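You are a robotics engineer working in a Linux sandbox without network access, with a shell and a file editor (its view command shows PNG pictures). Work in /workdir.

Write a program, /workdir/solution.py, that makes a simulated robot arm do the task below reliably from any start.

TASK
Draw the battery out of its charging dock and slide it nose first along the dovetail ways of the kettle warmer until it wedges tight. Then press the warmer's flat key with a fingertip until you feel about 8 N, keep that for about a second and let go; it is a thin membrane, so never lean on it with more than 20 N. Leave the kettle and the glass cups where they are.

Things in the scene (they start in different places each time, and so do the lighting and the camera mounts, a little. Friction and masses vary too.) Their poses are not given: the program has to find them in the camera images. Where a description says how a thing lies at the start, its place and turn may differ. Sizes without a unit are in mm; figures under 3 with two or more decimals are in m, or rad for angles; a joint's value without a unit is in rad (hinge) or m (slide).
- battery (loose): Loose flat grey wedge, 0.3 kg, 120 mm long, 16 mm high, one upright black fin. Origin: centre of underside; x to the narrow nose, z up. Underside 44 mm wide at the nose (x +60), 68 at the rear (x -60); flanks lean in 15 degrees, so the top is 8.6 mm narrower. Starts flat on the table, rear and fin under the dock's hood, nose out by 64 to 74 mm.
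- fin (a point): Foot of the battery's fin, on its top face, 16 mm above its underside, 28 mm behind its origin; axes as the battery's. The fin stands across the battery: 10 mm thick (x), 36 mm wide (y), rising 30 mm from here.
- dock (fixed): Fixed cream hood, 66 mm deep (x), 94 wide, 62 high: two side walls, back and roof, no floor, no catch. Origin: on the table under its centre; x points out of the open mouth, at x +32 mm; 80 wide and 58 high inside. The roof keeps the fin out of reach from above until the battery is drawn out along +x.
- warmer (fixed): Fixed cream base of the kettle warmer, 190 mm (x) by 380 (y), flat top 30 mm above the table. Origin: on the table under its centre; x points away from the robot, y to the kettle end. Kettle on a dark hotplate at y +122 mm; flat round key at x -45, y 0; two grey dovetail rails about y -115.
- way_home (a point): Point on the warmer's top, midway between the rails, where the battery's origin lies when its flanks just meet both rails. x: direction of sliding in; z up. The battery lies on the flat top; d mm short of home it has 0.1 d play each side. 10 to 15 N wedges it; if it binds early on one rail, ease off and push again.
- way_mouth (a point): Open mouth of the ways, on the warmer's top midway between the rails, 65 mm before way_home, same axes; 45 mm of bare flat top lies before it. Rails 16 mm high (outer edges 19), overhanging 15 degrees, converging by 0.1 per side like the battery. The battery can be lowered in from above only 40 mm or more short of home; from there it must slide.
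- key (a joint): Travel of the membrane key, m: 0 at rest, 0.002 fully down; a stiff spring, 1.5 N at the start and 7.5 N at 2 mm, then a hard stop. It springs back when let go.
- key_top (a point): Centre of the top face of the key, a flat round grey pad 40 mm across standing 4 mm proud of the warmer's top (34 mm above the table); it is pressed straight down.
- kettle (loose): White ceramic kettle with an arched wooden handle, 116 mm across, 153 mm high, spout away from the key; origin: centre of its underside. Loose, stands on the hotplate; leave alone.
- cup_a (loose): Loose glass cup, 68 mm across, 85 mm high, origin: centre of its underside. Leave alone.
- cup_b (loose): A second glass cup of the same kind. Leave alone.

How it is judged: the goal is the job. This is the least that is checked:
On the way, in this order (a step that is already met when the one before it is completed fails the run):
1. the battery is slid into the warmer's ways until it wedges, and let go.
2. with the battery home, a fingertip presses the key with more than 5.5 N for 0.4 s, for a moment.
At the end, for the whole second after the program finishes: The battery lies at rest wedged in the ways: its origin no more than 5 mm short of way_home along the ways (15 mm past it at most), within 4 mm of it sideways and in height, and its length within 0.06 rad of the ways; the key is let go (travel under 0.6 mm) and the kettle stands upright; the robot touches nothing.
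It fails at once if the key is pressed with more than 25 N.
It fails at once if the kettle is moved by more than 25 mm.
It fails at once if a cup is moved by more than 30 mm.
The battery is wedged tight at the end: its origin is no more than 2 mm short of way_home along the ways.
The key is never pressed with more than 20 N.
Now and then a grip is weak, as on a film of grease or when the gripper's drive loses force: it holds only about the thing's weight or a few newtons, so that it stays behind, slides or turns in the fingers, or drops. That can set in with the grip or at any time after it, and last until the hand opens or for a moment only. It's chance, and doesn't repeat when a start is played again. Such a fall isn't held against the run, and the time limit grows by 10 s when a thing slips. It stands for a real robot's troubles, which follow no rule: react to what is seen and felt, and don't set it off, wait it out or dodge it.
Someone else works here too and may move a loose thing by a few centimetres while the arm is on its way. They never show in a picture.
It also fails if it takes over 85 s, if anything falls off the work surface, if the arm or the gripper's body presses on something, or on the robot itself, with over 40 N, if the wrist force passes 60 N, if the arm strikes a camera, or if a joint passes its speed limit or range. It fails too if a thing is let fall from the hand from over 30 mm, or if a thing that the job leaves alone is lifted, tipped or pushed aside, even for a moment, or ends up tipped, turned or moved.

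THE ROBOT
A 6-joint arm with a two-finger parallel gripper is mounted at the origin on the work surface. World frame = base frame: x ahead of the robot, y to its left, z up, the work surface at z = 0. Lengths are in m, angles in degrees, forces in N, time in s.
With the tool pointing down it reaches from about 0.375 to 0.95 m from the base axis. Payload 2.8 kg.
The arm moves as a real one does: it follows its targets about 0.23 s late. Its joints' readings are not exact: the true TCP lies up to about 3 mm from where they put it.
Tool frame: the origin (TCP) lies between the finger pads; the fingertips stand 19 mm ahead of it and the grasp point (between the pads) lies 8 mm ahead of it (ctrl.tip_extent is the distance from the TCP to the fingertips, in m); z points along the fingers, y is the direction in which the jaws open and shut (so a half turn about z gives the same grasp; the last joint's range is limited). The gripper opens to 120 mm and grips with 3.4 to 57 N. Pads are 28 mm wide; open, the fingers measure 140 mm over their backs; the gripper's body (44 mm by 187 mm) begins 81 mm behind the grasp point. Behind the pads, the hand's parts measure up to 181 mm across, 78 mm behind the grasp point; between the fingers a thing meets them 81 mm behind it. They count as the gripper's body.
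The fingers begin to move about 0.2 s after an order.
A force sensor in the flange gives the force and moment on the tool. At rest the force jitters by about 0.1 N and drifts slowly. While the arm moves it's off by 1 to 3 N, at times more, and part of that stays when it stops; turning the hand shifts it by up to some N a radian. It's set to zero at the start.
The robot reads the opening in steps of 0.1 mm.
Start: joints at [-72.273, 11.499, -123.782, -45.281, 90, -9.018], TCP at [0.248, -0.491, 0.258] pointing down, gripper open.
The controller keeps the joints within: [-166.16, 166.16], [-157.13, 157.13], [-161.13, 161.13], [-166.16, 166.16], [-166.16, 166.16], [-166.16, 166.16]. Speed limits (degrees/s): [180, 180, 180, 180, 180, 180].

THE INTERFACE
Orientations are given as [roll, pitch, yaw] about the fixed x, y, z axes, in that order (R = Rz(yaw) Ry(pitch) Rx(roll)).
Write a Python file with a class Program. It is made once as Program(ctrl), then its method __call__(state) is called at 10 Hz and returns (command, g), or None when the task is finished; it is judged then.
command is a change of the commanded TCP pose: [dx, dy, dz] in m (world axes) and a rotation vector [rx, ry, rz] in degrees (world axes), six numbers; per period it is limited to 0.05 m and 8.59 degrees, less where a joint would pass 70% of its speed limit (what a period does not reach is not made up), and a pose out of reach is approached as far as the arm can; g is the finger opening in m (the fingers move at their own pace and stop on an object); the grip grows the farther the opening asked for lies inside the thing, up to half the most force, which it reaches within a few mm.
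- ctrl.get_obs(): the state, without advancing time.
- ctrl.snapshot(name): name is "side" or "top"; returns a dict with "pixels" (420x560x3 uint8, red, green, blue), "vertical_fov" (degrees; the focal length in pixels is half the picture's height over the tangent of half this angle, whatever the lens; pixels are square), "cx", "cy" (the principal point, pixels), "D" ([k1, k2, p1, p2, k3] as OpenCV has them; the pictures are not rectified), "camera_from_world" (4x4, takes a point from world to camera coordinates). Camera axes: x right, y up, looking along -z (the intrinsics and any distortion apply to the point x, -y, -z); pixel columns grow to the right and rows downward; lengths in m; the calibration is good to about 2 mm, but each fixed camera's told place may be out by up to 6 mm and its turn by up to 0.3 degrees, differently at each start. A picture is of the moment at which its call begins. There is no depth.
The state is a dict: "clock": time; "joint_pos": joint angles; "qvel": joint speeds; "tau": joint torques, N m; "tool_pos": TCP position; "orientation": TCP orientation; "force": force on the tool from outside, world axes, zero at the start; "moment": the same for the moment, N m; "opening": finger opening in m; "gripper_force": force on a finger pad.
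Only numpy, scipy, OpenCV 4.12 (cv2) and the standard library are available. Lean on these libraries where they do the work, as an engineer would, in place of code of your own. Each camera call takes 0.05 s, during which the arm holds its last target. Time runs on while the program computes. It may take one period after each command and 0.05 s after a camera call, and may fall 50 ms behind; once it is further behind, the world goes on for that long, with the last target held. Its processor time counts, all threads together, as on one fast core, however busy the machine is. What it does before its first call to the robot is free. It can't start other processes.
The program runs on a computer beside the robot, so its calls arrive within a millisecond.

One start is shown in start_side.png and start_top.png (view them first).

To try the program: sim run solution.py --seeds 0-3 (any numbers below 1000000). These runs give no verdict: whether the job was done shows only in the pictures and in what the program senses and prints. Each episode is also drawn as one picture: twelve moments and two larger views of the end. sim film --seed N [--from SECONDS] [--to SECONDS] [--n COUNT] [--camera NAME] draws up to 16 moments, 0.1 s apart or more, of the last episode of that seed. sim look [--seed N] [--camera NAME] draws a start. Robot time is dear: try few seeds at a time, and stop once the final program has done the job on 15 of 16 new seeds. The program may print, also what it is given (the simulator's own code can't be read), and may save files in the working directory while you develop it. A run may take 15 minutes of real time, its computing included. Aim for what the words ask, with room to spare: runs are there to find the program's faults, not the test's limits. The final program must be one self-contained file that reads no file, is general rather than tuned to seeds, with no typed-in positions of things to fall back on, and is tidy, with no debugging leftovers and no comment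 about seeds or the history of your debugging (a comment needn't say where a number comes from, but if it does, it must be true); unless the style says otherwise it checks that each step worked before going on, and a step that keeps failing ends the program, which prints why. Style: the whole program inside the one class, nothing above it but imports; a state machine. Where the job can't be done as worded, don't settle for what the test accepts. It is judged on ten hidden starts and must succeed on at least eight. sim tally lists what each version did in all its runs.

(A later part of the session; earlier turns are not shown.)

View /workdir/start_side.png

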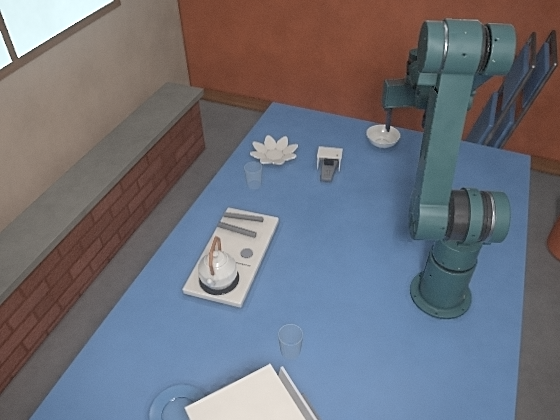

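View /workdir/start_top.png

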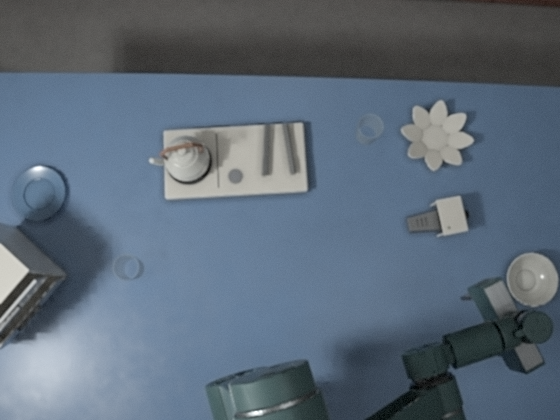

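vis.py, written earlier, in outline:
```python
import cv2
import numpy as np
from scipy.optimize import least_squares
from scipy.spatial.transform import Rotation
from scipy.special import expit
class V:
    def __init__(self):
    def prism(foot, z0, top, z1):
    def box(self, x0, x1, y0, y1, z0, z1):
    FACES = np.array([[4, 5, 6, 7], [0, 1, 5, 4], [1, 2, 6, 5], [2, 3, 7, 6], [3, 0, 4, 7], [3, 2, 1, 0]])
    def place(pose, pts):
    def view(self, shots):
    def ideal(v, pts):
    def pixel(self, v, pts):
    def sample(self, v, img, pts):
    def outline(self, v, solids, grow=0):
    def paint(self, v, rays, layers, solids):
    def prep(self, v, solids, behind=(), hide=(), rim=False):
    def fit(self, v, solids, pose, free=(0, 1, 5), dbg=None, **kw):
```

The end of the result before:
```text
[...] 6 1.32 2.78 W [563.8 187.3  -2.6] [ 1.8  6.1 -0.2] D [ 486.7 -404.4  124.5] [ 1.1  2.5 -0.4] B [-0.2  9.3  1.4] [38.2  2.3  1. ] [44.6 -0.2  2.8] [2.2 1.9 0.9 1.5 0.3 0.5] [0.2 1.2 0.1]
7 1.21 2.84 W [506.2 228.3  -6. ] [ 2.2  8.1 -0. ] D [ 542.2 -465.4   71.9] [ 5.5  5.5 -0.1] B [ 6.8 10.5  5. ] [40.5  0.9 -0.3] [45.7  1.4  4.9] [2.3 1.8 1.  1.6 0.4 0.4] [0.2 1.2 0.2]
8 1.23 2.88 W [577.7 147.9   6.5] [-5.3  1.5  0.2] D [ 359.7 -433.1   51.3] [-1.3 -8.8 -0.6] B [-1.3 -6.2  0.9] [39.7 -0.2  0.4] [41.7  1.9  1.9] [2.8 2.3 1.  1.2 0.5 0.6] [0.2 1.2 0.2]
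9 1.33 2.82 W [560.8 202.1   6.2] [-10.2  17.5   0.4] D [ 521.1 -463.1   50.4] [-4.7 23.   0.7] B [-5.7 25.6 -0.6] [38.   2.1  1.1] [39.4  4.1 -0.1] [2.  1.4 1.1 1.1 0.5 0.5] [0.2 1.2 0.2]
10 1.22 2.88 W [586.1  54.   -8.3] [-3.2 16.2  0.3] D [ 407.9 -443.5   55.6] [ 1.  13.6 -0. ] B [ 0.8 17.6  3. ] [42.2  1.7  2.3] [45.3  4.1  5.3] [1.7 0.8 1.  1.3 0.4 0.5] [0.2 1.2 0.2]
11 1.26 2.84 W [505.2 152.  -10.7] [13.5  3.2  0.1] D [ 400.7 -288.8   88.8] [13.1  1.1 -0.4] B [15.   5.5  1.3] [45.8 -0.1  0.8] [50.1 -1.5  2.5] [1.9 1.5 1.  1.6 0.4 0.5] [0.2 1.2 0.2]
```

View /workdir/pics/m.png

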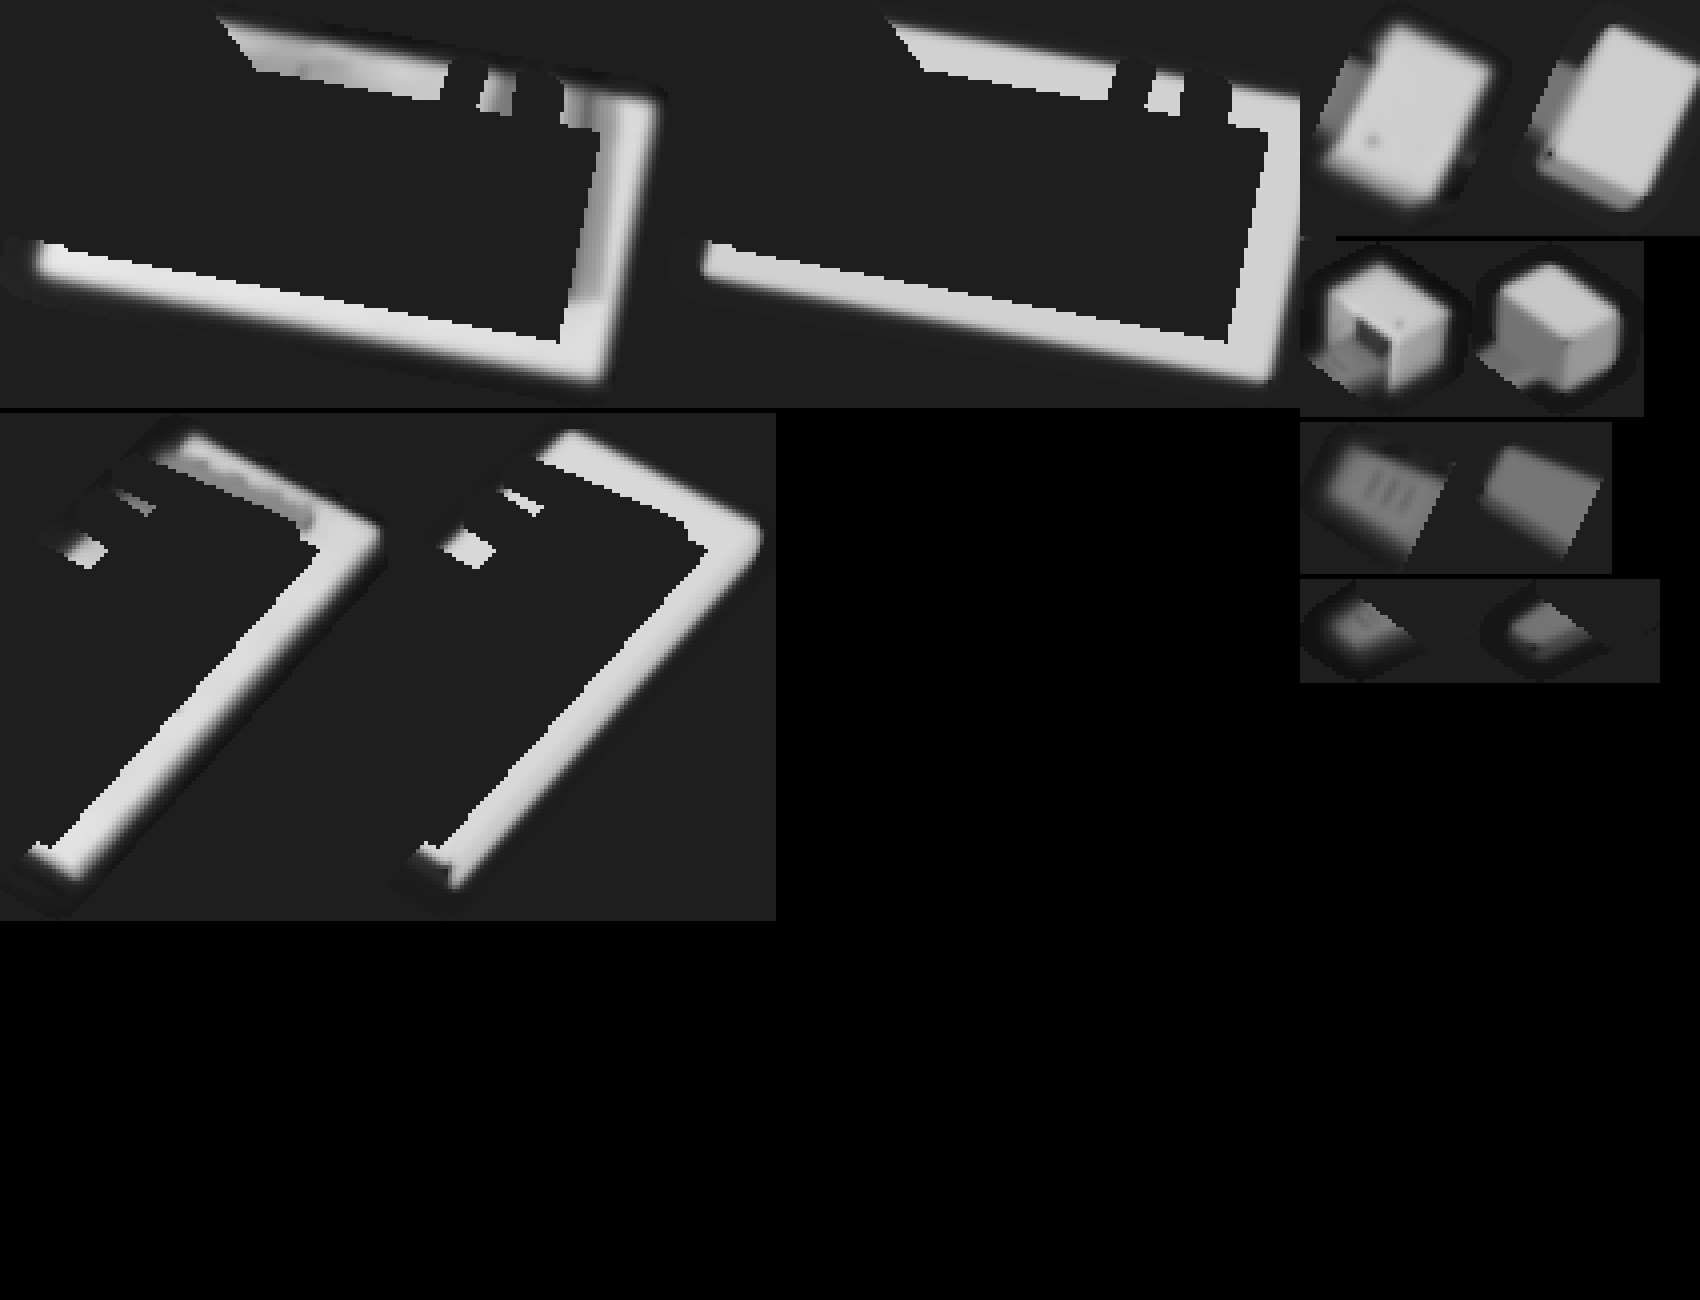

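```bash
cd /workdir; cat > t2.py <<'E'
import pickle
from vis import *
np.set_printoptions(precision=0,suppress=True,linewidth=200)
S=V();P=pickle.load(open('data/poses.pk','rb'))
for i in (1,6):
  d=pickle.load(open(f'data/s{i}.pkl','rb'))
  for n in('top','side'):
    v=S.view(d[n]);p0=P[i][0]
    p,_=S.fit(v,[S.base],p0,hide=[S.place(p0,s) for s in [S.kettle]+S.rails],rim=True)
    raw=np.mean([q['pixels'] for q in d[n]],0).astype(np.float32)
    g=np.mgrid[.075:.1151:.002,-.06:.0:.001,.03:.031:1].reshape(3,21,-1).transpose(1,2,0)
    s=S.sample(v,raw,S.place(p,g.reshape(-1,3)).reshape(g.shape)).mean(1)
    print(i,n);print(s@[.299,.587,.114]);print(s[:,0]-s[:,2])
E
python3 t2.py
cat > exp1.py <<'E'
import pickle, numpy as np
from scipy.spatial.transform import Rotation as R
np.set_printoptions(precision=2,suppress=True,linewidth=200)
class Program:
    def __init__(s,c): s.c=c; s.gen=s.run(); s.g=.09; s.log=[]; s.pics={}; s.tag=''
    def __call__(s,st):
        s.st=st
        try: u=next(s.gen)
        except StopIteration:
            pickle.dump((s.log,s.pics),open('/workdir/data/exp1.pk','wb')); return None
        s.log.append((s.tag,dict(st),s.p.copy(),s.g))
        return u,s.g
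    def step(s,p,r):
        u=np.r_[p-s.p,(r*s.r.inv()).as_rotvec(degrees=True)]; s.p=p; s.r=r; return u
    def wait(s,t):
        for _ in range(int(t*10)): yield np.zeros(6)
    def move(s,p,yaw,T,w=.6):
        p0,r0=s.p,s.r; rv=(R.from_euler('xyz',[180,0,yaw],degrees=True)*r0.inv()).as_rotvec(); n=int(T*10)
        for k in range(1,n+1):
            a=.5-.5*np.cos(np.pi*k/n); yield s.step(p0+a*(np.array(p)-p0),R.from_rotvec(a*rv)*r0)
        yield from s.wait(w)
    def snap(s,n): s.pics[n]=({k:[s.c.snapshot(k)] for k in('top','side')},dict(s.st))
    def run(s):
        s.p=np.array([.248,-.491,.258]); s.r=R.from_euler('xyz',[180,0,-63.255],degrees=True)
        W,D,B=pickle.load(open('/workdir/data/poses.pk','rb'))[11]
        s.tag='start'; yield from s.wait(1)
        b=np.degrees(B[5]); h=np.array([np.cos(B[5]),np.sin(B[5]),0]); Z=np.array([0,0,1.])
        n=B[:3]+.035*h
        s.tag='hover'; yield from s.move(n+.11*Z,b-180,1.8,1); s.snap('hover')
        s.tag='down'; yield from s.move(n+.029*Z,b-180,1,.8)
        s.tag='touch'; f0=s.st['force'].copy()
        while s.st['force'][2]-f0[2]<5 and s.p[2]>.01: yield s.step(s.p-.0003*Z,s.r)
        yield from s.wait(.8); z=s.st['tool_pos'][2]
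        s.tag='up'; yield from s.move(s.p+.005*Z,b-180,.3)
        s.tag='close'; s.g=.03; yield from s.wait(1.5)
        s.tag='pull'; yield from s.move(s.p+.075*h,b-180,1.5)
        s.tag='open'; s.g=.075; yield from s.wait(.8); z0=s.p[2]-.004; n=s.p*[1,1,0]
        s.tag='rise'; yield from s.move(s.p+.075*Z,b-180,.8,0)
        f=n-.063*h; s.g=.05
        s.tag='overfin'; yield from s.move(f+(z0+.075)*Z,b-90,1.4); s.snap('overfin')
        s.tag='findown'; yield from s.move(f+(z0+.021)*Z,b-90,1)
        s.tag='finclose'; s.g=0; yield from s.wait(1.5); s.snap('grip')
        s.tag='lift'; yield from s.move(s.p+.06*Z,b-90,1,1); s.snap('lift'); zc=s.p[2]
        wp=lambda x,y,z: W[:3]+R.from_euler('z',W[5]).apply([x,y,z]); w=np.degrees(W[5])
        s.tag='carry'; yield from s.move(wp(-.08,-.26,zc),w-90,1.8,1); s.snap('stage')
        s.tag='over'; yield from s.move(wp(-.103,-.115,zc),w-90,1.2,1); s.snap('over')
        s.tag='reach'; yield from s.move(wp(-.17,-.115,zc-.02),w-90,1.2,1); s.snap('reach')
E
sim run exp1.py --seeds 11; cat > a1.py <<'E'
import pickle,numpy as np,cv2
np.set_printoptions(precision=1,suppress=True,linewidth=200)
log,pics=pickle.load(open('data/exp1.pk','rb'))
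for k,(t,s,p,g) in enumerate(log):
    if t in('touch','close','finclose','pull','start','lift') or k+1==len(log) or log[k+1][0]!=t:
        print(t,'%.1f'%s['clock'],p*1e3,(s['tool_pos']-p)*1e3,s['orientation'],s['force'],s['moment']*100,'%.1f %.1f'%(s['opening']*1e3,s['gripper_force']))
print(s['joint_pos'])
r=[]
for n,(c,s) in pics.items():
    r.append(np.vstack([cv2.resize(c['side'][0]['pixels'][110:290,240:420,::-1],None,fx=2.5,fy=2.5,interpolation=2),cv2.resize(c['top'][0]['pixels'][170:350,240:420,::-1],None,fx=2.5,fy=2.5,interpolation=2)]))
r.append(r[0]*0)
cv2.imwrite('pics/m.png',np.vstack([np.hstack(r[:4]),np.hstack(r[4:8])]))
E
python3 a1.py
```

View /workdir/pics/m.png

```text
1 top
[185. 185. 186. 186. 187. 190. 195. 199. 193. 171. 143. 122. 116. 118. 121. 123. 125. 127. 128. 129. 130.]
[ 11.  11.  11.  11.  10.   8.   6.   2.  -4. -11. -18. -25. -32. -36. -40. -42. -44. -44. -45. -45. -45.]
1 side
[208. 208. 208. 209. 209. 211. 216. 228. 227. 176. 126. 125. 133. 139. 143. 143. 143. 144. 146. 148. 148.]
[ 13.  13.  12.  11.   9.   5.  -0.  -8. -17. -28. -39. -49. -57. -62. -66. -69. -70. -71. -71. -71. -72.]
6 top
[172. 172. 171. 171. 171. 172. 173. 172. 165. 148. 120.  91.  72.  65.  67.  70.  73.  77.  81.  86.  91.]
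[ 10.  10.  10.  10.  10.   9.   9.   7.   5.   2.  -2.  -6. -11. -15. -18. -21. -24. -26. -28. -30. -31.]
6 side
[182. 183. 180. 179. 183. 192. 198. 201. 203. 204. 198. 168. 114.  78.  76.  83.  90.  97. 104. 110. 114.]
[ 32.  32.  31.  29.  27.  24.  21.  17.  12.   6.  -0.  -8. -16. -24. -31. -38. -44. -48. -52. -54. -56.]
seed 11: ran (32.5 s)
  peaks (forces smoothed over 0.04 s; joint_speed as a share of its limit): {'wrist_N': 16.28, 'joint_speed': 0.52}
seed 11 drawn, picture: /workdir/pics/film_13_11.png
1 run
start 0.0 [ 248. -491.  258.] [-1.9  4.4 -7.2] [-179.8    0.9  -63.3] [0. 0. 0.] [ 0.3 -0.5 -0.5] 120.1 0.0
start 0.1 [ 248. -491.  258.] [-1.7  3.8 -6.5] [-179.9    0.8  -63.3] [ 0.4 -0.4  1.2] [-5.9 -1.8  0.1] 120.1 0.0
start 0.2 [ 248. -491.  258.] [-1.9  4.4 -7.3] [-179.8    0.9  -63.3] [ 0.1 -0.3  0.6] [-0.7 -0.6  0.1] 120.1 0.0
start 0.3 [ 248. -491.  258.] [-1.8  4.1 -6.9] [-179.9    0.9  -63.3] [ 0.4 -0.8  1.1] [-3.  -0.8 -0.3] 102.4 0.0
start 0.4 [ 248. -491.  258.] [-1.8  4.  -6.8] [-179.9    0.9  -63.3] [ 0.5 -0.8  1.3] [-3.6 -1.3 -0.1] 91.5 0.0
start 0.5 [ 248. -491.  258.] [-1.9  4.3 -7.2] [-179.9    0.9  -63.3] [ 0.3 -1.   0.2] [-0.9 -0.6 -0.9] 90.2 0.0
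start 0.6 [ 248. -491.  258.] [-1.8  4.1 -6.8] [-179.9    0.9  -63.3] [ 0.2 -0.9  0.9] [-2.8 -1.4 -0.4] 90.0 0.0
start 0.7 [ 248. -491.  258.] [-1.8  4.1 -6.9] [-179.9    0.9  -63.3] [ 0.1 -1.3  0.4] [-1.3 -0.7 -1.3] 90.0 0.0
start 0.8 [ 248. -491.  258.] [-1.9  4.2 -7. ] [-179.9    0.9  -63.3] [ 0.1 -1.2  0.6] [-1.5 -0.6 -0.2] 90.0 0.0
start 0.9 [ 248. -491.  258.] [-1.8  4.1 -6.9] [-179.9    0.9  -63.3] [ 0.1 -0.9  1.2] [-2.7 -1.  -0.3] 90.0 0.0
hover 3.7 [ 402.1 -208.1  110. ] [-0.4 -0.2 -0.4] [-180.    -0.   -90.4] [-0.9 -0.3  1. ] [-1.4 -0.4 -1.8] 90.0 0.0
down 5.6 [ 402.1 -208.1   29. ] [-0.5 -0.1 -0.4] [-180.    -0.   -90.4] [-1.3  0.   1.1] [-1.7 -1.  -1.4] 90.0 0.0
touch 5.7 [ 402.1 -208.1   28.7] [-0.5 -0.1 -0.1] [-180.    -0.   -90.4] [-1.3 -0.1  1.1] [-1.2 -0.1 -1.1] 90.0 0.0
touch 5.8 [ 402.1 -208.1   28.4] [-0.5 -0.1  0.2] [-180.    -0.   -90.4] [-1.  -0.1  1.1] [-1.4 -0.  -0.8] 90.0 0.0
touch 5.9 [ 402.1 -208.1   28.1] [-0.4 -0.1  0.3] [-180.    -0.   -90.4] [-0.9 -0.2  1.3] [-1.9 -1.1 -1. ] 90.0 0.0
touch 6.0 [ 402.1 -208.1   27.8] [-0.4 -0.1  0.4] [-180.    -0.   -90.4] [-1.  -0.   1.3] [-1.5 -0.8 -1.7] 90.0 0.0
touch 6.1 [ 402.1 -208.1   27.5] [-0.5 -0.1  0.4] [-180.     0.   -90.4] [-1.2 -0.1  1.3] [-1.7 -0.3 -0.7] 90.0 0.0
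touch 6.2 [ 402.1 -208.1   27.2] [-0.5 -0.1  0.4] [-180.     0.   -90.4] [-1.2  0.1  1.4] [-2.3 -0.6 -1. ] 90.0 0.0
touch 6.3 [ 402.1 -208.1   26.9] [-0.5 -0.1  0.5] [-180.     0.   -90.4] [-1.1  0.   1.2] [-2.4 -1.  -0.9] 90.0 0.0
touch 6.4 [ 402.1 -208.1   26.6] [-0.5 -0.1  0.5] [-180.     0.   -90.4] [-1.   0.   1.3] [-1.8 -1.2 -1.2] 90.0 0.0
touch 6.5 [ 402.1 -208.1   26.3] [-0.5 -0.1  0.5] [-180.     0.   -90.4] [-1.3  0.2  1.2] [-2.3 -0.8 -1.3] 90.0 0.0
touch 6.6 [ 402.1 -208.1   26. ] [-0.5 -0.1  0.5] [-180.     0.   -90.4] [-1.2  0.4  1.3] [-1.8 -0.7 -1.1] 90.0 0.0
touch 6.7 [ 402.1 -208.1   25.7] [-0.5 -0.1  0.5] [-180.     0.   -90.4] [-1.2  0.4  1.1] [-1.6 -0.7 -1.2] 90.0 0.0
touch 6.8 [ 402.1 -208.1   25.4] [-0.5 -0.1  0.5] [-180.     0.   -90.4] [-1.1  0.2  0.8] [-1.7 -0.4 -0.9] 90.0 0.0
touch 6.9 [ 402.1 -208.1   25.1] [-0.5 -0.1  0.5] [-180.     0.   -90.4] [-1.   0.2  1. ] [-1.6 -0.4 -1.4] 90.0 0.0
touch 7.0 [ 402.1 -208.1   24.8] [-0.5 -0.1  0.5] [-180.     0.   -90.4] [-0.8  0.6  1. ] [-1.9 -0.5 -0.8] 90.0 0.0
touch 7.1 [ 402.1 -208.1   24.5] [-0.5 -0.1  0.5] [-180.     0.   -90.4] [-1.3  0.3  1.2] [-1.5 -1.1 -1.4] 90.0 0.0
touch 7.2 [ 402.1 -208.1   24.2] [-0.4 -0.1  0.5] [-180.     0.   -90.4] [-1.2  0.4  1.2] [-1.8 -1.1 -1.6] 90.0 0.0
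touch 7.3 [ 402.1 -208.1   23.9] [-0.5 -0.1  0.5] [-180.     0.   -90.4] [-1.2  0.3  1.2] [-1.8 -0.5 -1.1] 90.0 0.0
touch 7.4 [ 402.1 -208.1   23.6] [-0.5 -0.1  0.5] [-180.     0.   -90.4] [-1.1  0.5  1.2] [-2.  -0.8 -1.6] 90.0 0.0
touch 7.5 [ 402.1 -208.1   23.3] [-0.5 -0.1  0.5] [-180.     0.   -90.4] [-0.9  0.2  1.3] [-1.7 -1.1 -0.6] 90.0 0.0
touch 7.6 [ 402.1 -208.1   23. ] [-0.5 -0.1  0.5] [-180.     0.   -90.4] [-1.  -0.2  1.3] [-1.7 -0.8 -0.9] 90.0 0.0
touch 7.7 [ 402.1 -208.1   22.7] [-0.5 -0.1  0.5] [-180.     0.   -90.4] [-0.9  0.   1.4] [-1.4 -1.  -0.7] 90.0 0.0
touch 7.8 [ 402.1 -208.1   22.4] [-0.5 -0.1  0.5] [-180.     0.   -90.4] [-0.8 -0.1  1.2] [-1.8 -0.1 -0.6] 90.0 0.0
touch 7.9 [ 402.1 -208.1   22.1] [-0.5 -0.1  0.5] [-180.     0.   -90.4] [-1.  -0.1  1. ] [-1.8 -0.8 -0.4] 90.0 0.0
touch 8.0 [ 402.1 -208.1   21.8] [-0.4 -0.1  0.5] [-180.     0.   -90.4] [-1.  -0.1  1.4] [-1.5 -0.8 -0.8] 90.0 0.0
touch 8.1 [ 402.1 -208.1   21.5] [-0.5 -0.1  0.5] [-180.     0.   -90.4] [-0.7  0.   1.4] [-2.1  0.1 -0.8] 90.0 0.0
touch 8.2 [ 402.1 -208.1   21.2] [-0.5 -0.1  0.5] [-180.     0.   -90.4] [-0.4 -0.1  1.1] [-1.1 -0.4 -0.5] 90.0 0.0
touch 8.3 [ 402.1 -208.1   20.9] [-0.5 -0.1  0.5] [-180.     0.   -90.4] [-0.7 -0.4  1.4] [-1.  -0.4 -0.9] 90.0 0.0
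touch 8.4 [ 402.1 -208.1   20.6] [-0.5 -0.1  0.5] [-180.     0.   -90.4] [-0.7 -0.4  1.1] [-1.5 -0.3 -0.8] 90.0 0.0
touch 8.5 [ 402.1 -208.1   20.3] [-0.5 -0.1  0.5] [-180.     0.   -90.4] [-0.7 -0.2  1. ] [-0.9 -0.6 -0.8] 90.0 0.0
touch 8.6 [ 402.1 -208.1   20. ] [-0.5 -0.1  0.5] [-180.     0.   -90.4] [-1.  -0.3  0.9] [-0.9 -0.1 -0.7] 90.0 0.0
touch 8.7 [ 402.1 -208.1   19.7] [-0.5 -0.1  0.5] [-180.     0.   -90.4] [-0.9 -0.   1. ] [-1.4 -0.2 -0.8] 90.0 0.0
touch 8.8 [ 402.1 -208.1   19.4] [-0.5 -0.1  0.5] [-180.     0.   -90.4] [-1.1 -0.   1.1] [-0.9 -0.7 -1.4] 90.0 0.0
touch 8.9 [ 402.1 -208.1   19.1] [-0.5 -0.1  0.5] [-180.     0.   -90.4] [-1.  -0.   0.9] [-1.1 -0.4 -1. ] 90.0 0.0
touch 9.0 [ 402.1 -208.1   18.8] [-0.5 -0.1  0.5] [-180.     0.   -90.4] [-0.8 -0.2  1.1] [-1.2 -0.7 -0.9] 90.0 0.0
touch 9.1 [ 402.1 -208.1   18.5] [-0.5 -0.1  0.5] [-180.     0.   -90.4] [-1.  -0.5  1.1] [-1.  -0.7 -1.2] 90.0 0.0
touch 9.2 [ 402.1 -208.1   18.2] [-0.5 -0.1  0.5] [-180.     0.   -90.4] [-0.9 -0.5  1.4] [-0.9 -0.3 -1.7] 90.0 0.0
touch 9.3 [ 402.1 -208.1   17.9] [-0.4 -0.2  0.7] [-180.    -0.   -90.4] [-2.6  0.5  4.7] [16.5 19.7  3.4] 90.0 1.6
touch 9.4 [ 402.1 -208.1   17.9] [-0.4 -0.2  0.6] [-179.9   -0.   -90.4] [-4.6  1.6  8.3] [38.5 44.1  9.7] 90.0 3.4
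touch 9.5 [ 402.1 -208.1   17.9] [-0.4 -0.2  0.6] [-179.9   -0.1  -90.4] [-5.8  2.2 11.4] [60.1 73.6  9.7] 90.0 5.1
touch 9.6 [ 402.1 -208.1   17.9] [-0.4 -0.2  0.6] [-179.9   -0.1  -90.4] [-6.4  3.2 13.9] [77.1 99.8  9.1] 90.0 6.3
touch 9.7 [ 402.1 -208.1   17.9] [-0.4 -0.2  0.6] [-179.9   -0.1  -90.4] [-6.7  3.3 15. ] [ 85.5 112.8   8.1] 90.0 6.8
touch 9.8 [ 402.1 -208.1   17.9] [-0.4 -0.2  0.6] [-179.9   -0.1  -90.4] [-6.8  3.7 15.5] [ 89.6 118.8   8.9] 90.0 7.0
touch 9.9 [ 402.1 -208.1   17.9] [-0.4 -0.2  0.6] [-179.9   -0.1  -90.4] [-6.8  3.7 15.6] [ 91.  120.9   7.7] 90.0 7.1
touch 10.0 [ 402.1 -208.1   17.9] [-0.4 -0.2  0.6] [-179.9   -0.1  -90.4] [-6.8  3.8 15.7] [ 91.6 121.9   8.4] 90.0 7.1
touch 10.1 [ 402.1 -208.1   17.9] [-0.4 -0.2  0.6] [-179.9   -0.1  -90.4] [-6.9  3.9 15.7] [ 91.2 122.4   8.4] 90.0 7.2
up 11.0 [ 402.1 -208.1   22.9] [ 1.1 -1.4 -0.4] [-179.8   -0.1  -90.4] [-0.8 -0.1  0.8] [-0.9 -0.  -0.9] 90.0 0.0
close 11.1 [ 402.1 -208.1   22.9] [ 0.6 -0.9 -0.3] [-179.9   -0.1  -90.4] [-1.1 -0.   0.4] [-0.1  1.4 -1. ] 90.0 0.0
close 11.2 [ 402.1 -208.1   22.9] [ 0.1 -0.6 -0.4] [-179.9   -0.   -90.4] [-0.8 -0.   0.3] [-1.1  0.4 -1.3] 90.0 0.0
close 11.3 [ 402.1 -208.1   22.9] [-0.1 -0.4 -0.4] [-180.    -0.   -90.4] [-0.4 -0.3  0.5] [-0.4  0.1 -0.9] 90.0 0.0
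close 11.4 [ 402.1 -208.1   22.9] [-0.2 -0.3 -0.4] [-180.    -0.   -90.4] [-0.5 -0.3  0.5] [-0.8 -0.2 -0.8] 72.3 0.0
close 11.5 [ 402.1 -208.1   22.9] [-0.5 -0.5 -0.4] [180.   -0.1 -90.4] [-2.3 -1.7  0.2] [-34.6   9.9   1.1] 46.2 28.0
close 11.6 [ 402.1 -208.1   22.9] [-0.2 -0.1 -0.4] [-180.    -0.   -90.4] [-0.1  0.3 -0.1] [ -2.8 -11.8   0.2] 45.9 27.2
close 11.7 [ 402.1 -208.1   22.9] [-0.2 -0.2 -0.4] [-180.    -0.   -90.4] [-0.5  0.4  0.2] [ 2.3 -6.  -0.3] 45.9 27.2
close 11.8 [ 402.1 -208.1   22.9] [-0.2 -0.2 -0.4] [-180.     0.   -90.4] [-0.4  0.4  0.4] [ 2.7 -6.2 -0.6] 45.9 27.2
close 11.9 [ 402.1 -208.1   22.9] [-0.2 -0.2 -0.4] [-180.     0.   -90.4] [-0.4  0.4  0.4] [ 4.  -6.2 -0. ] 45.9 27.2
close 12.0 [ 402.1 -208.1   22.9] [-0.2 -0.2 -0.4] [-180.     0.   -90.4] [-0.4  0.4  0.7] [ 4.4 -5.9  0.6] 45.9 27.2
close 12.1 [ 402.1 -208.1   22.9] [-0.2 -0.2 -0.4] [-180.     0.   -90.4] [-0.7  0.5  0.5] [ 4.3 -6.1  0.1] 45.9 27.2
close 12.2 [ 402.1 -208.1   22.9] [-0.2 -0.2 -0.4] [-180.     0.   -90.4] [-0.4  0.4  0.6] [ 4.7 -5.2 -0. ] 45.9 27.2
close 12.3 [ 402.1 -208.1   22.9] [-0.2 -0.2 -0.4] [-180.     0.   -90.4] [-0.6  0.4  0.4] [ 4.6 -5.8 -0.2] 45.9 27.2
close 12.4 [ 402.1 -208.1   22.9] [-0.2 -0.2 -0.4] [-180.     0.   -90.4] [-0.3  0.3  0.5] [ 4.7 -5.4  0.2] 45.9 27.3
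close 12.5 [ 402.1 -208.1   22.9] [-0.2 -0.2 -0.4] [-180.     0.   -90.4] [-0.4  0.4  0.4] [ 4.7 -6.3 -0.3] 45.9 27.2
pull 12.6 [ 402.1 -207.2   22.9] [-0.2 -1.  -0.4] [-180.     0.   -90.4] [-0.5  0.3  0.6] [ 4.9 -5.8 -0.4] 45.9 27.2
pull 12.7 [ 402.1 -204.8   22.9] [-0.2 -3.4 -0.4] [-180.     0.   -90.4] [-0.4  0.2  0.6] [ 4.4 -5.6  0.1] 45.9 27.2
pull 12.8 [ 402.1 -200.9   22.9] [-0.3 -7.3 -0.4] [-180.     0.   -90.5] [ 0.2 -0.4 -0.4] [ -5.  -17.4   3.8] 45.9 27.2
pull 12.9 [ 402.2 -195.6   22.9] [ -0.7 -11.5  -0.4] [180.   -0.  -90.5] [-1.  -1.   1.8] [-26.  -12.7  -2.2] 45.9 27.3
pull 13.0 [ 402.2 -189.3   22.9] [ -0.8 -15.5  -0.5] [179.9   0.  -90.5] [-1.1 -1.9  4.7] [-40.8 -18.2  -3.4] 45.9 27.6
pull 13.1 [ 402.3 -182.1   22.9] [ -1.  -18.6  -0.4] [179.9   0.1 -90.5] [-1.  -1.7  1.6] [-23.1 -11.9  -1.9] 45.9 27.2
pull 13.2 [ 402.3 -174.5   22.9] [ -0.9 -21.1   0.1] [179.9   0.1 -90.4] [-1.2 -0.9 -1.7] [-4.8 -1.5 -2.9] 45.9 27.0
pull 13.3 [ 402.4 -166.6   22.9] [ -0.2 -23.4   0.8] [-180.    -0.   -90.4] [-0.9 -1.  -1.4] [-3.2 -0.6 -0.2] 45.9 26.9
pull 13.4 [ 402.4 -159.    22.9] [ -0.4 -24.1   0.3] [-180.    -0.   -90.4] [-0.6 -0.3 -1.7] [-5.   0.7 -0.3] 45.9 26.9
pull 13.5 [ 402.5 -151.8   22.9] [ -0.4 -23.9  -0.1] [-180.    -0.   -90.4] [-1.  -1.3 -0.3] [-6.2 -1.7 -1. ] 45.9 27.0
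pull 13.6 [ 402.5 -145.5   22.9] [ -0.4 -22.7  -0.3] [-180.    -0.   -90.4] [-2.  -0.9 -1.3] [-6.8 -2.4 -2.3] 45.9 27.0
pull 13.7 [ 402.6 -140.2   22.9] [ -0.4 -20.5  -0.4] [-180.    -0.   -90.4] [-1.2 -0.6 -1. ] [-7.4 -3.  -1.1] 45.9 27.0
pull 13.8 [ 402.6 -136.3   22.9] [ -0.3 -17.5  -0.4] [-180.    -0.   -90.4] [-1.4 -0.1 -0.1] [-9.7 -1.3 -2.1] 45.9 27.1
pull 13.9 [ 402.6 -133.9   22.9] [ -0.3 -13.8  -0.4] [-180.    -0.   -90.4] [-0.1 -0.5 -0.6] [-10.9   0.   -0.7] 45.9 27.1
pull 14.0 [ 402.6 -133.1   22.9] [-0.3 -9.4 -0.4] [-180.    -0.   -90.4] [-0.5 -0.6  0.2] [-11.5   1.   -0.7] 45.9 27.1
pull 14.1 [ 402.6 -133.1   22.9] [-0.3 -5.4 -0.4] [-180.    -0.   -90.4] [-1.4 -0.7  0.6] [-13.4   1.1  -1.1] 45.9 27.2
pull 14.2 [ 402.6 -133.1   22.9] [-0.3 -2.8 -0.4] [-180.    -0.   -90.4] [-0.8 -0.9  0.6] [-14.5   1.3  -0.4] 45.9 27.2
pull 14.3 [ 402.6 -133.1   22.9] [-0.4 -1.5 -0.4] [-180.    -0.   -90.4] [-1.  -0.5  0.6] [-15.6   0.5  -0.6] 45.9 27.2
pull 14.4 [ 402.6 -133.1   22.9] [-0.4 -0.9 -0.4] [-180.    -0.   -90.4] [-1.1 -1.   0.7] [-15.8  -0.   -0.8] 45.9 27.2
pull 14.5 [ 402.6 -133.1   22.9] [-0.4 -0.7 -0.4] [-180.    -0.   -90.4] [-1.  -1.1  0.9] [-17.7  -0.5  -1.3] 45.9 27.2
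pull 14.6 [ 402.6 -133.1   22.9] [-0.4 -0.5 -0.4] [-180.    -0.   -90.4] [-0.8 -1.2  1. ] [-17.9  -0.3  -0.6] 45.9 27.2
open 15.4 [ 402.6 -133.1   22.9] [-0.5  0.1 -0.5] [-180.     0.   -90.4] [-0.6 -0.5  1.1] [-1.3 -0.6 -1. ] 75.0 0.0
rise 16.2 [ 402.6 -133.1   97.9] [ -0.3  -0.  -27.5] [-180.     0.   -90.4] [-1.3  0.3  1.1] [-1.7 -0.4 -1.1] 75.0 0.0
overfin 18.2 [ 402.2 -196.1   93.9] [-0.7  1.4 -0.1] [-180.    -0.    -5.2] [1.9 0.4 0.2] [-1.6  1.5  0.1] 50.0 0.0
findown 19.9 [ 402.2 -196.1   39.9] [-0.4 -0.3 -0.2] [180.   -0.   -5.1] [ 2.1 -0.3  1.1] [-0.2 -0.2 -1. ] 50.0 0.0
finclose 20.0 [ 402.2 -196.1   39.9] [-0.4 -0.3 -0.3] [180.   -0.   -5.1] [ 2.  -0.2  1. ] [-0.5  0.6 -0.6] 50.0 0.0
finclose 20.1 [ 402.2 -196.1   39.9] [-0.4 -0.2 -0.4] [180.   -0.   -5.1] [ 2.1 -0.2  1. ] [-0.9 -0.2  0.1] 50.0 0.0
finclose 20.2 [ 402.2 -196.1   39.9] [-0.4 -0.2 -0.4] [180.   -0.   -5.1] [ 2.3 -0.3  1.2] [-1.1  0.3 -0.2] 50.0 0.0
finclose 20.3 [ 402.2 -196.1   39.9] [-0.5 -0.2 -0.5] [180.   -0.   -5.1] [ 2.1 -0.1  0.9] [-0.5  0.3 -0.3] 32.3 0.0
finclose 20.4 [ 402.2 -196.1   39.9] [-0.2  0.1 -0.3] [-179.9   -0.1   -5.2] [ 5.5 -0.7 -0.4] [  -5.2 -104.4  -60. ] 10.0 27.9
finclose 20.5 [ 402.2 -196.1   39.9] [-0.4 -0.2 -0.4] [-180.    -0.    -5.1] [1.7 0.5 2.7] [32.5  2.5 -0.9] 9.9 28.5
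finclose 20.6 [ 402.2 -196.1   39.9] [-0.4 -0.2 -0.4] [-180.    -0.    -5.1] [1.9 0.2 2.6] [30.3  3.4  0.7] 9.9 28.5
finclose 20.7 [ 402.2 -196.1   39.9] [-0.4 -0.2 -0.4] [-180.    -0.    -5.1] [ 1.8 -0.   1.9] [26.7  0.6  1.5] 9.9 28.5
finclose 20.8 [ 402.2 -196.1   39.9] [-0.4 -0.2 -0.4] [180.   -0.   -5.1] [1.8 0.2 2.1] [26.1  0.9  0.8] 9.9 28.5
finclose 20.9 [ 402.2 -196.1   39.9] [-0.4 -0.2 -0.4] [180.   -0.   -5.1] [1.5 0.  1.9] [25.1  0.6  0.7] 9.9 28.5
finclose 21.0 [ 402.2 -196.1   39.9] [-0.4 -0.2 -0.4] [180.   -0.   -5.1] [1.6 0.2 2.1] [24.7  1.   0.4] 9.9 28.5
finclose 21.1 [ 402.2 -196.1   39.9] [-0.4 -0.2 -0.4] [180.   -0.   -5.1] [1.6 0.2 1.8] [25.1  0.5  0.3] 9.9 28.5
finclose 21.2 [ 402.2 -196.1   39.9] [-0.4 -0.2 -0.4] [180.   -0.   -5.1] [1.8 0.2 1.8] [24.8  1.4  0.6] 9.9 28.5
finclose 21.3 [ 402.2 -196.1   39.9] [-0.4 -0.2 -0.4] [180.   -0.   -5.1] [1.8 0.3 2.1] [24.2  1.1  0.9] 9.9 28.5
finclose 21.4 [ 402.2 -196.1   39.9] [-0.4 -0.2 -0.4] [180.   -0.   -5.1] [1.7 0.2 1.9] [24.4  1.2  0.5] 9.9 28.5
lift 21.5 [ 402.2 -196.1   41.4] [-0.4 -0.2 -1.8] [180.   -0.   -5.1] [1.8 0.4 2. ] [24.3  1.1  1.2] 9.9 28.5
lift 21.7 [ 402.2 -196.1   45.6] [-0.4 -0.2 -6.1] [180.   -0.   -5.1] [1.5 0.2 1.9] [24.8  1.2  0.1] 9.9 28.5
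lift 21.8 [ 402.2 -196.1   52.3] [ -0.4  -0.2 -12.7] [180.   -0.   -5.1] [1.8 0.1 2. ] [24.2  1.8  0.5] 9.9 28.5
lift 21.9 [ 402.2 -196.1   60.6] [ -0.5  -0.2 -20.6] [180.    0.   -5.1] [ 2.1  1.6 -2.8] [ 1.5 -6.5 -0.1] 9.9 28.5
lift 22.0 [ 402.2 -196.1   69.9] [  0.4  -1.1 -25.6] [179.9   0.   -5.1] [ 0.7  0.6 -3.4] [-11.2   6.9   0.5] 9.9 28.5
lift 22.1 [ 402.2 -196.1   79.2] [  1.3  -1.9 -27.5] [179.8  -0.1  -5.1] [ 1.7 -0.3 -3.2] [-8.8 -1.7 -0.3] 9.9 28.5
lift 22.2 [ 402.2 -196.1   87.5] [  0.5  -1.3 -28. ] [179.9  -0.1  -5.1] [ 1.5  0.2 -2.2] [-9.   7.4  0.6] 9.9 28.5
lift 22.3 [ 402.2 -196.1   94.2] [  0.7  -1.4 -25.7] [179.9  -0.1  -5.1] [ 1.7  0.6 -4.1] [-8.6  2.7  0.1] 9.9 28.5
lift 22.4 [ 402.2 -196.1   98.4] [  0.8  -1.4 -21.2] [179.8  -0.1  -5.1] [ 2.2  0.2 -3.7] [-7.3  2.7  0.3] 9.9 28.5
lift 22.5 [ 402.2 -196.1   99.9] [  0.8  -1.4 -14.6] [179.8  -0.2  -5.1] [ 2.6  0.3 -3.5] [-7.   3.1 -0.3] 9.9 28.5
lift 22.6 [ 402.2 -196.1   99.9] [ 0.6 -1.3 -8.2] [179.8  -0.1  -5.1] [ 1.6  0.3 -3.3] [-8.2  3.4  0.6] 9.9 28.5
lift 22.7 [ 402.2 -196.1   99.9] [ 0.1 -0.9 -4.1] [179.9  -0.1  -5.1] [ 2.2 -0.1 -3.3] [-8.1  3.7 -0.2] 9.9 28.5
lift 22.8 [ 402.2 -196.1   99.9] [-0.2 -0.6 -2.1] [179.9  -0.   -5.1] [ 2.3  0.3 -2.9] [-9.4  2.4  0.5] 9.9 28.5
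lift 22.9 [ 402.2 -196.1   99.9] [-0.5 -0.4 -1.3] [179.9   0.   -5.1] [ 2.1 -0.2 -3.4] [-7.7  2.7 -0.5] 9.9 28.5
lift 23.0 [ 402.2 -196.1   99.9] [-0.6 -0.3 -1. ] [180.    0.   -5.1] [ 1.9 -0.  -3.1] [-7.5  2.9 -0.4] 9.9 28.5
lift 23.1 [ 402.2 -196.1   99.9] [-0.7 -0.3 -0.8] [180.    0.   -5.1] [ 2.2 -0.3 -3.4] [-8.5  2.8  0.2] 9.9 28.5
lift 23.2 [ 402.2 -196.1   99.9] [-0.7 -0.3 -0.7] [180.    0.   -5.1] [ 2.  -0.3 -3.2] [-8.2  2.5 -0.3] 9.9 28.5
lift 23.3 [ 402.2 -196.1   99.9] [-0.7 -0.3 -0.6] [180.    0.   -5.1] [ 2.1 -0.2 -3.4] [-7.6  2.7 -0.7] 9.9 28.5
lift 23.4 [ 402.2 -196.1   99.9] [-0.6 -0.3 -0.6] [180.    0.   -5.1] [ 1.9 -0.1 -3.3] [-11.1   5.2  -0.4] 9.9 28.5
lift 23.5 [ 402.2 -196.1   99.9] [-0.5 -0.2 -0.5] [180.    0.   -5.1] [ 2.1 -0.1 -3.4] [-8.4  3.2 -0.2] 9.9 28.5
carry 26.4 [378.5 -88.8  99.9] [-0.4 -0.  -0.5] [ 180.     0.  -105.1] [-1.5 -0.3 -2.5] [ 2.2  7.2 -2. ] 9.9 28.5
over 28.7 [382.7  58.   99.9] [-0.5 -0.2 -0.5] [ 180.     0.  -105.1] [-1.8  0.7 -2.8] [ 3.   7.1 -2.3] 9.9 28.5
reach 31.0 [316.8  70.4  79.9] [18.8  3.9 -4.3] [ 179.5   -0.3 -105.1] [-0.8  0.4 -2.3] [ 2.5  6.1 -1. ] 9.9 28.5
[  -1.9   43.4 -161.1 -113.9   89.8  103.2]
```

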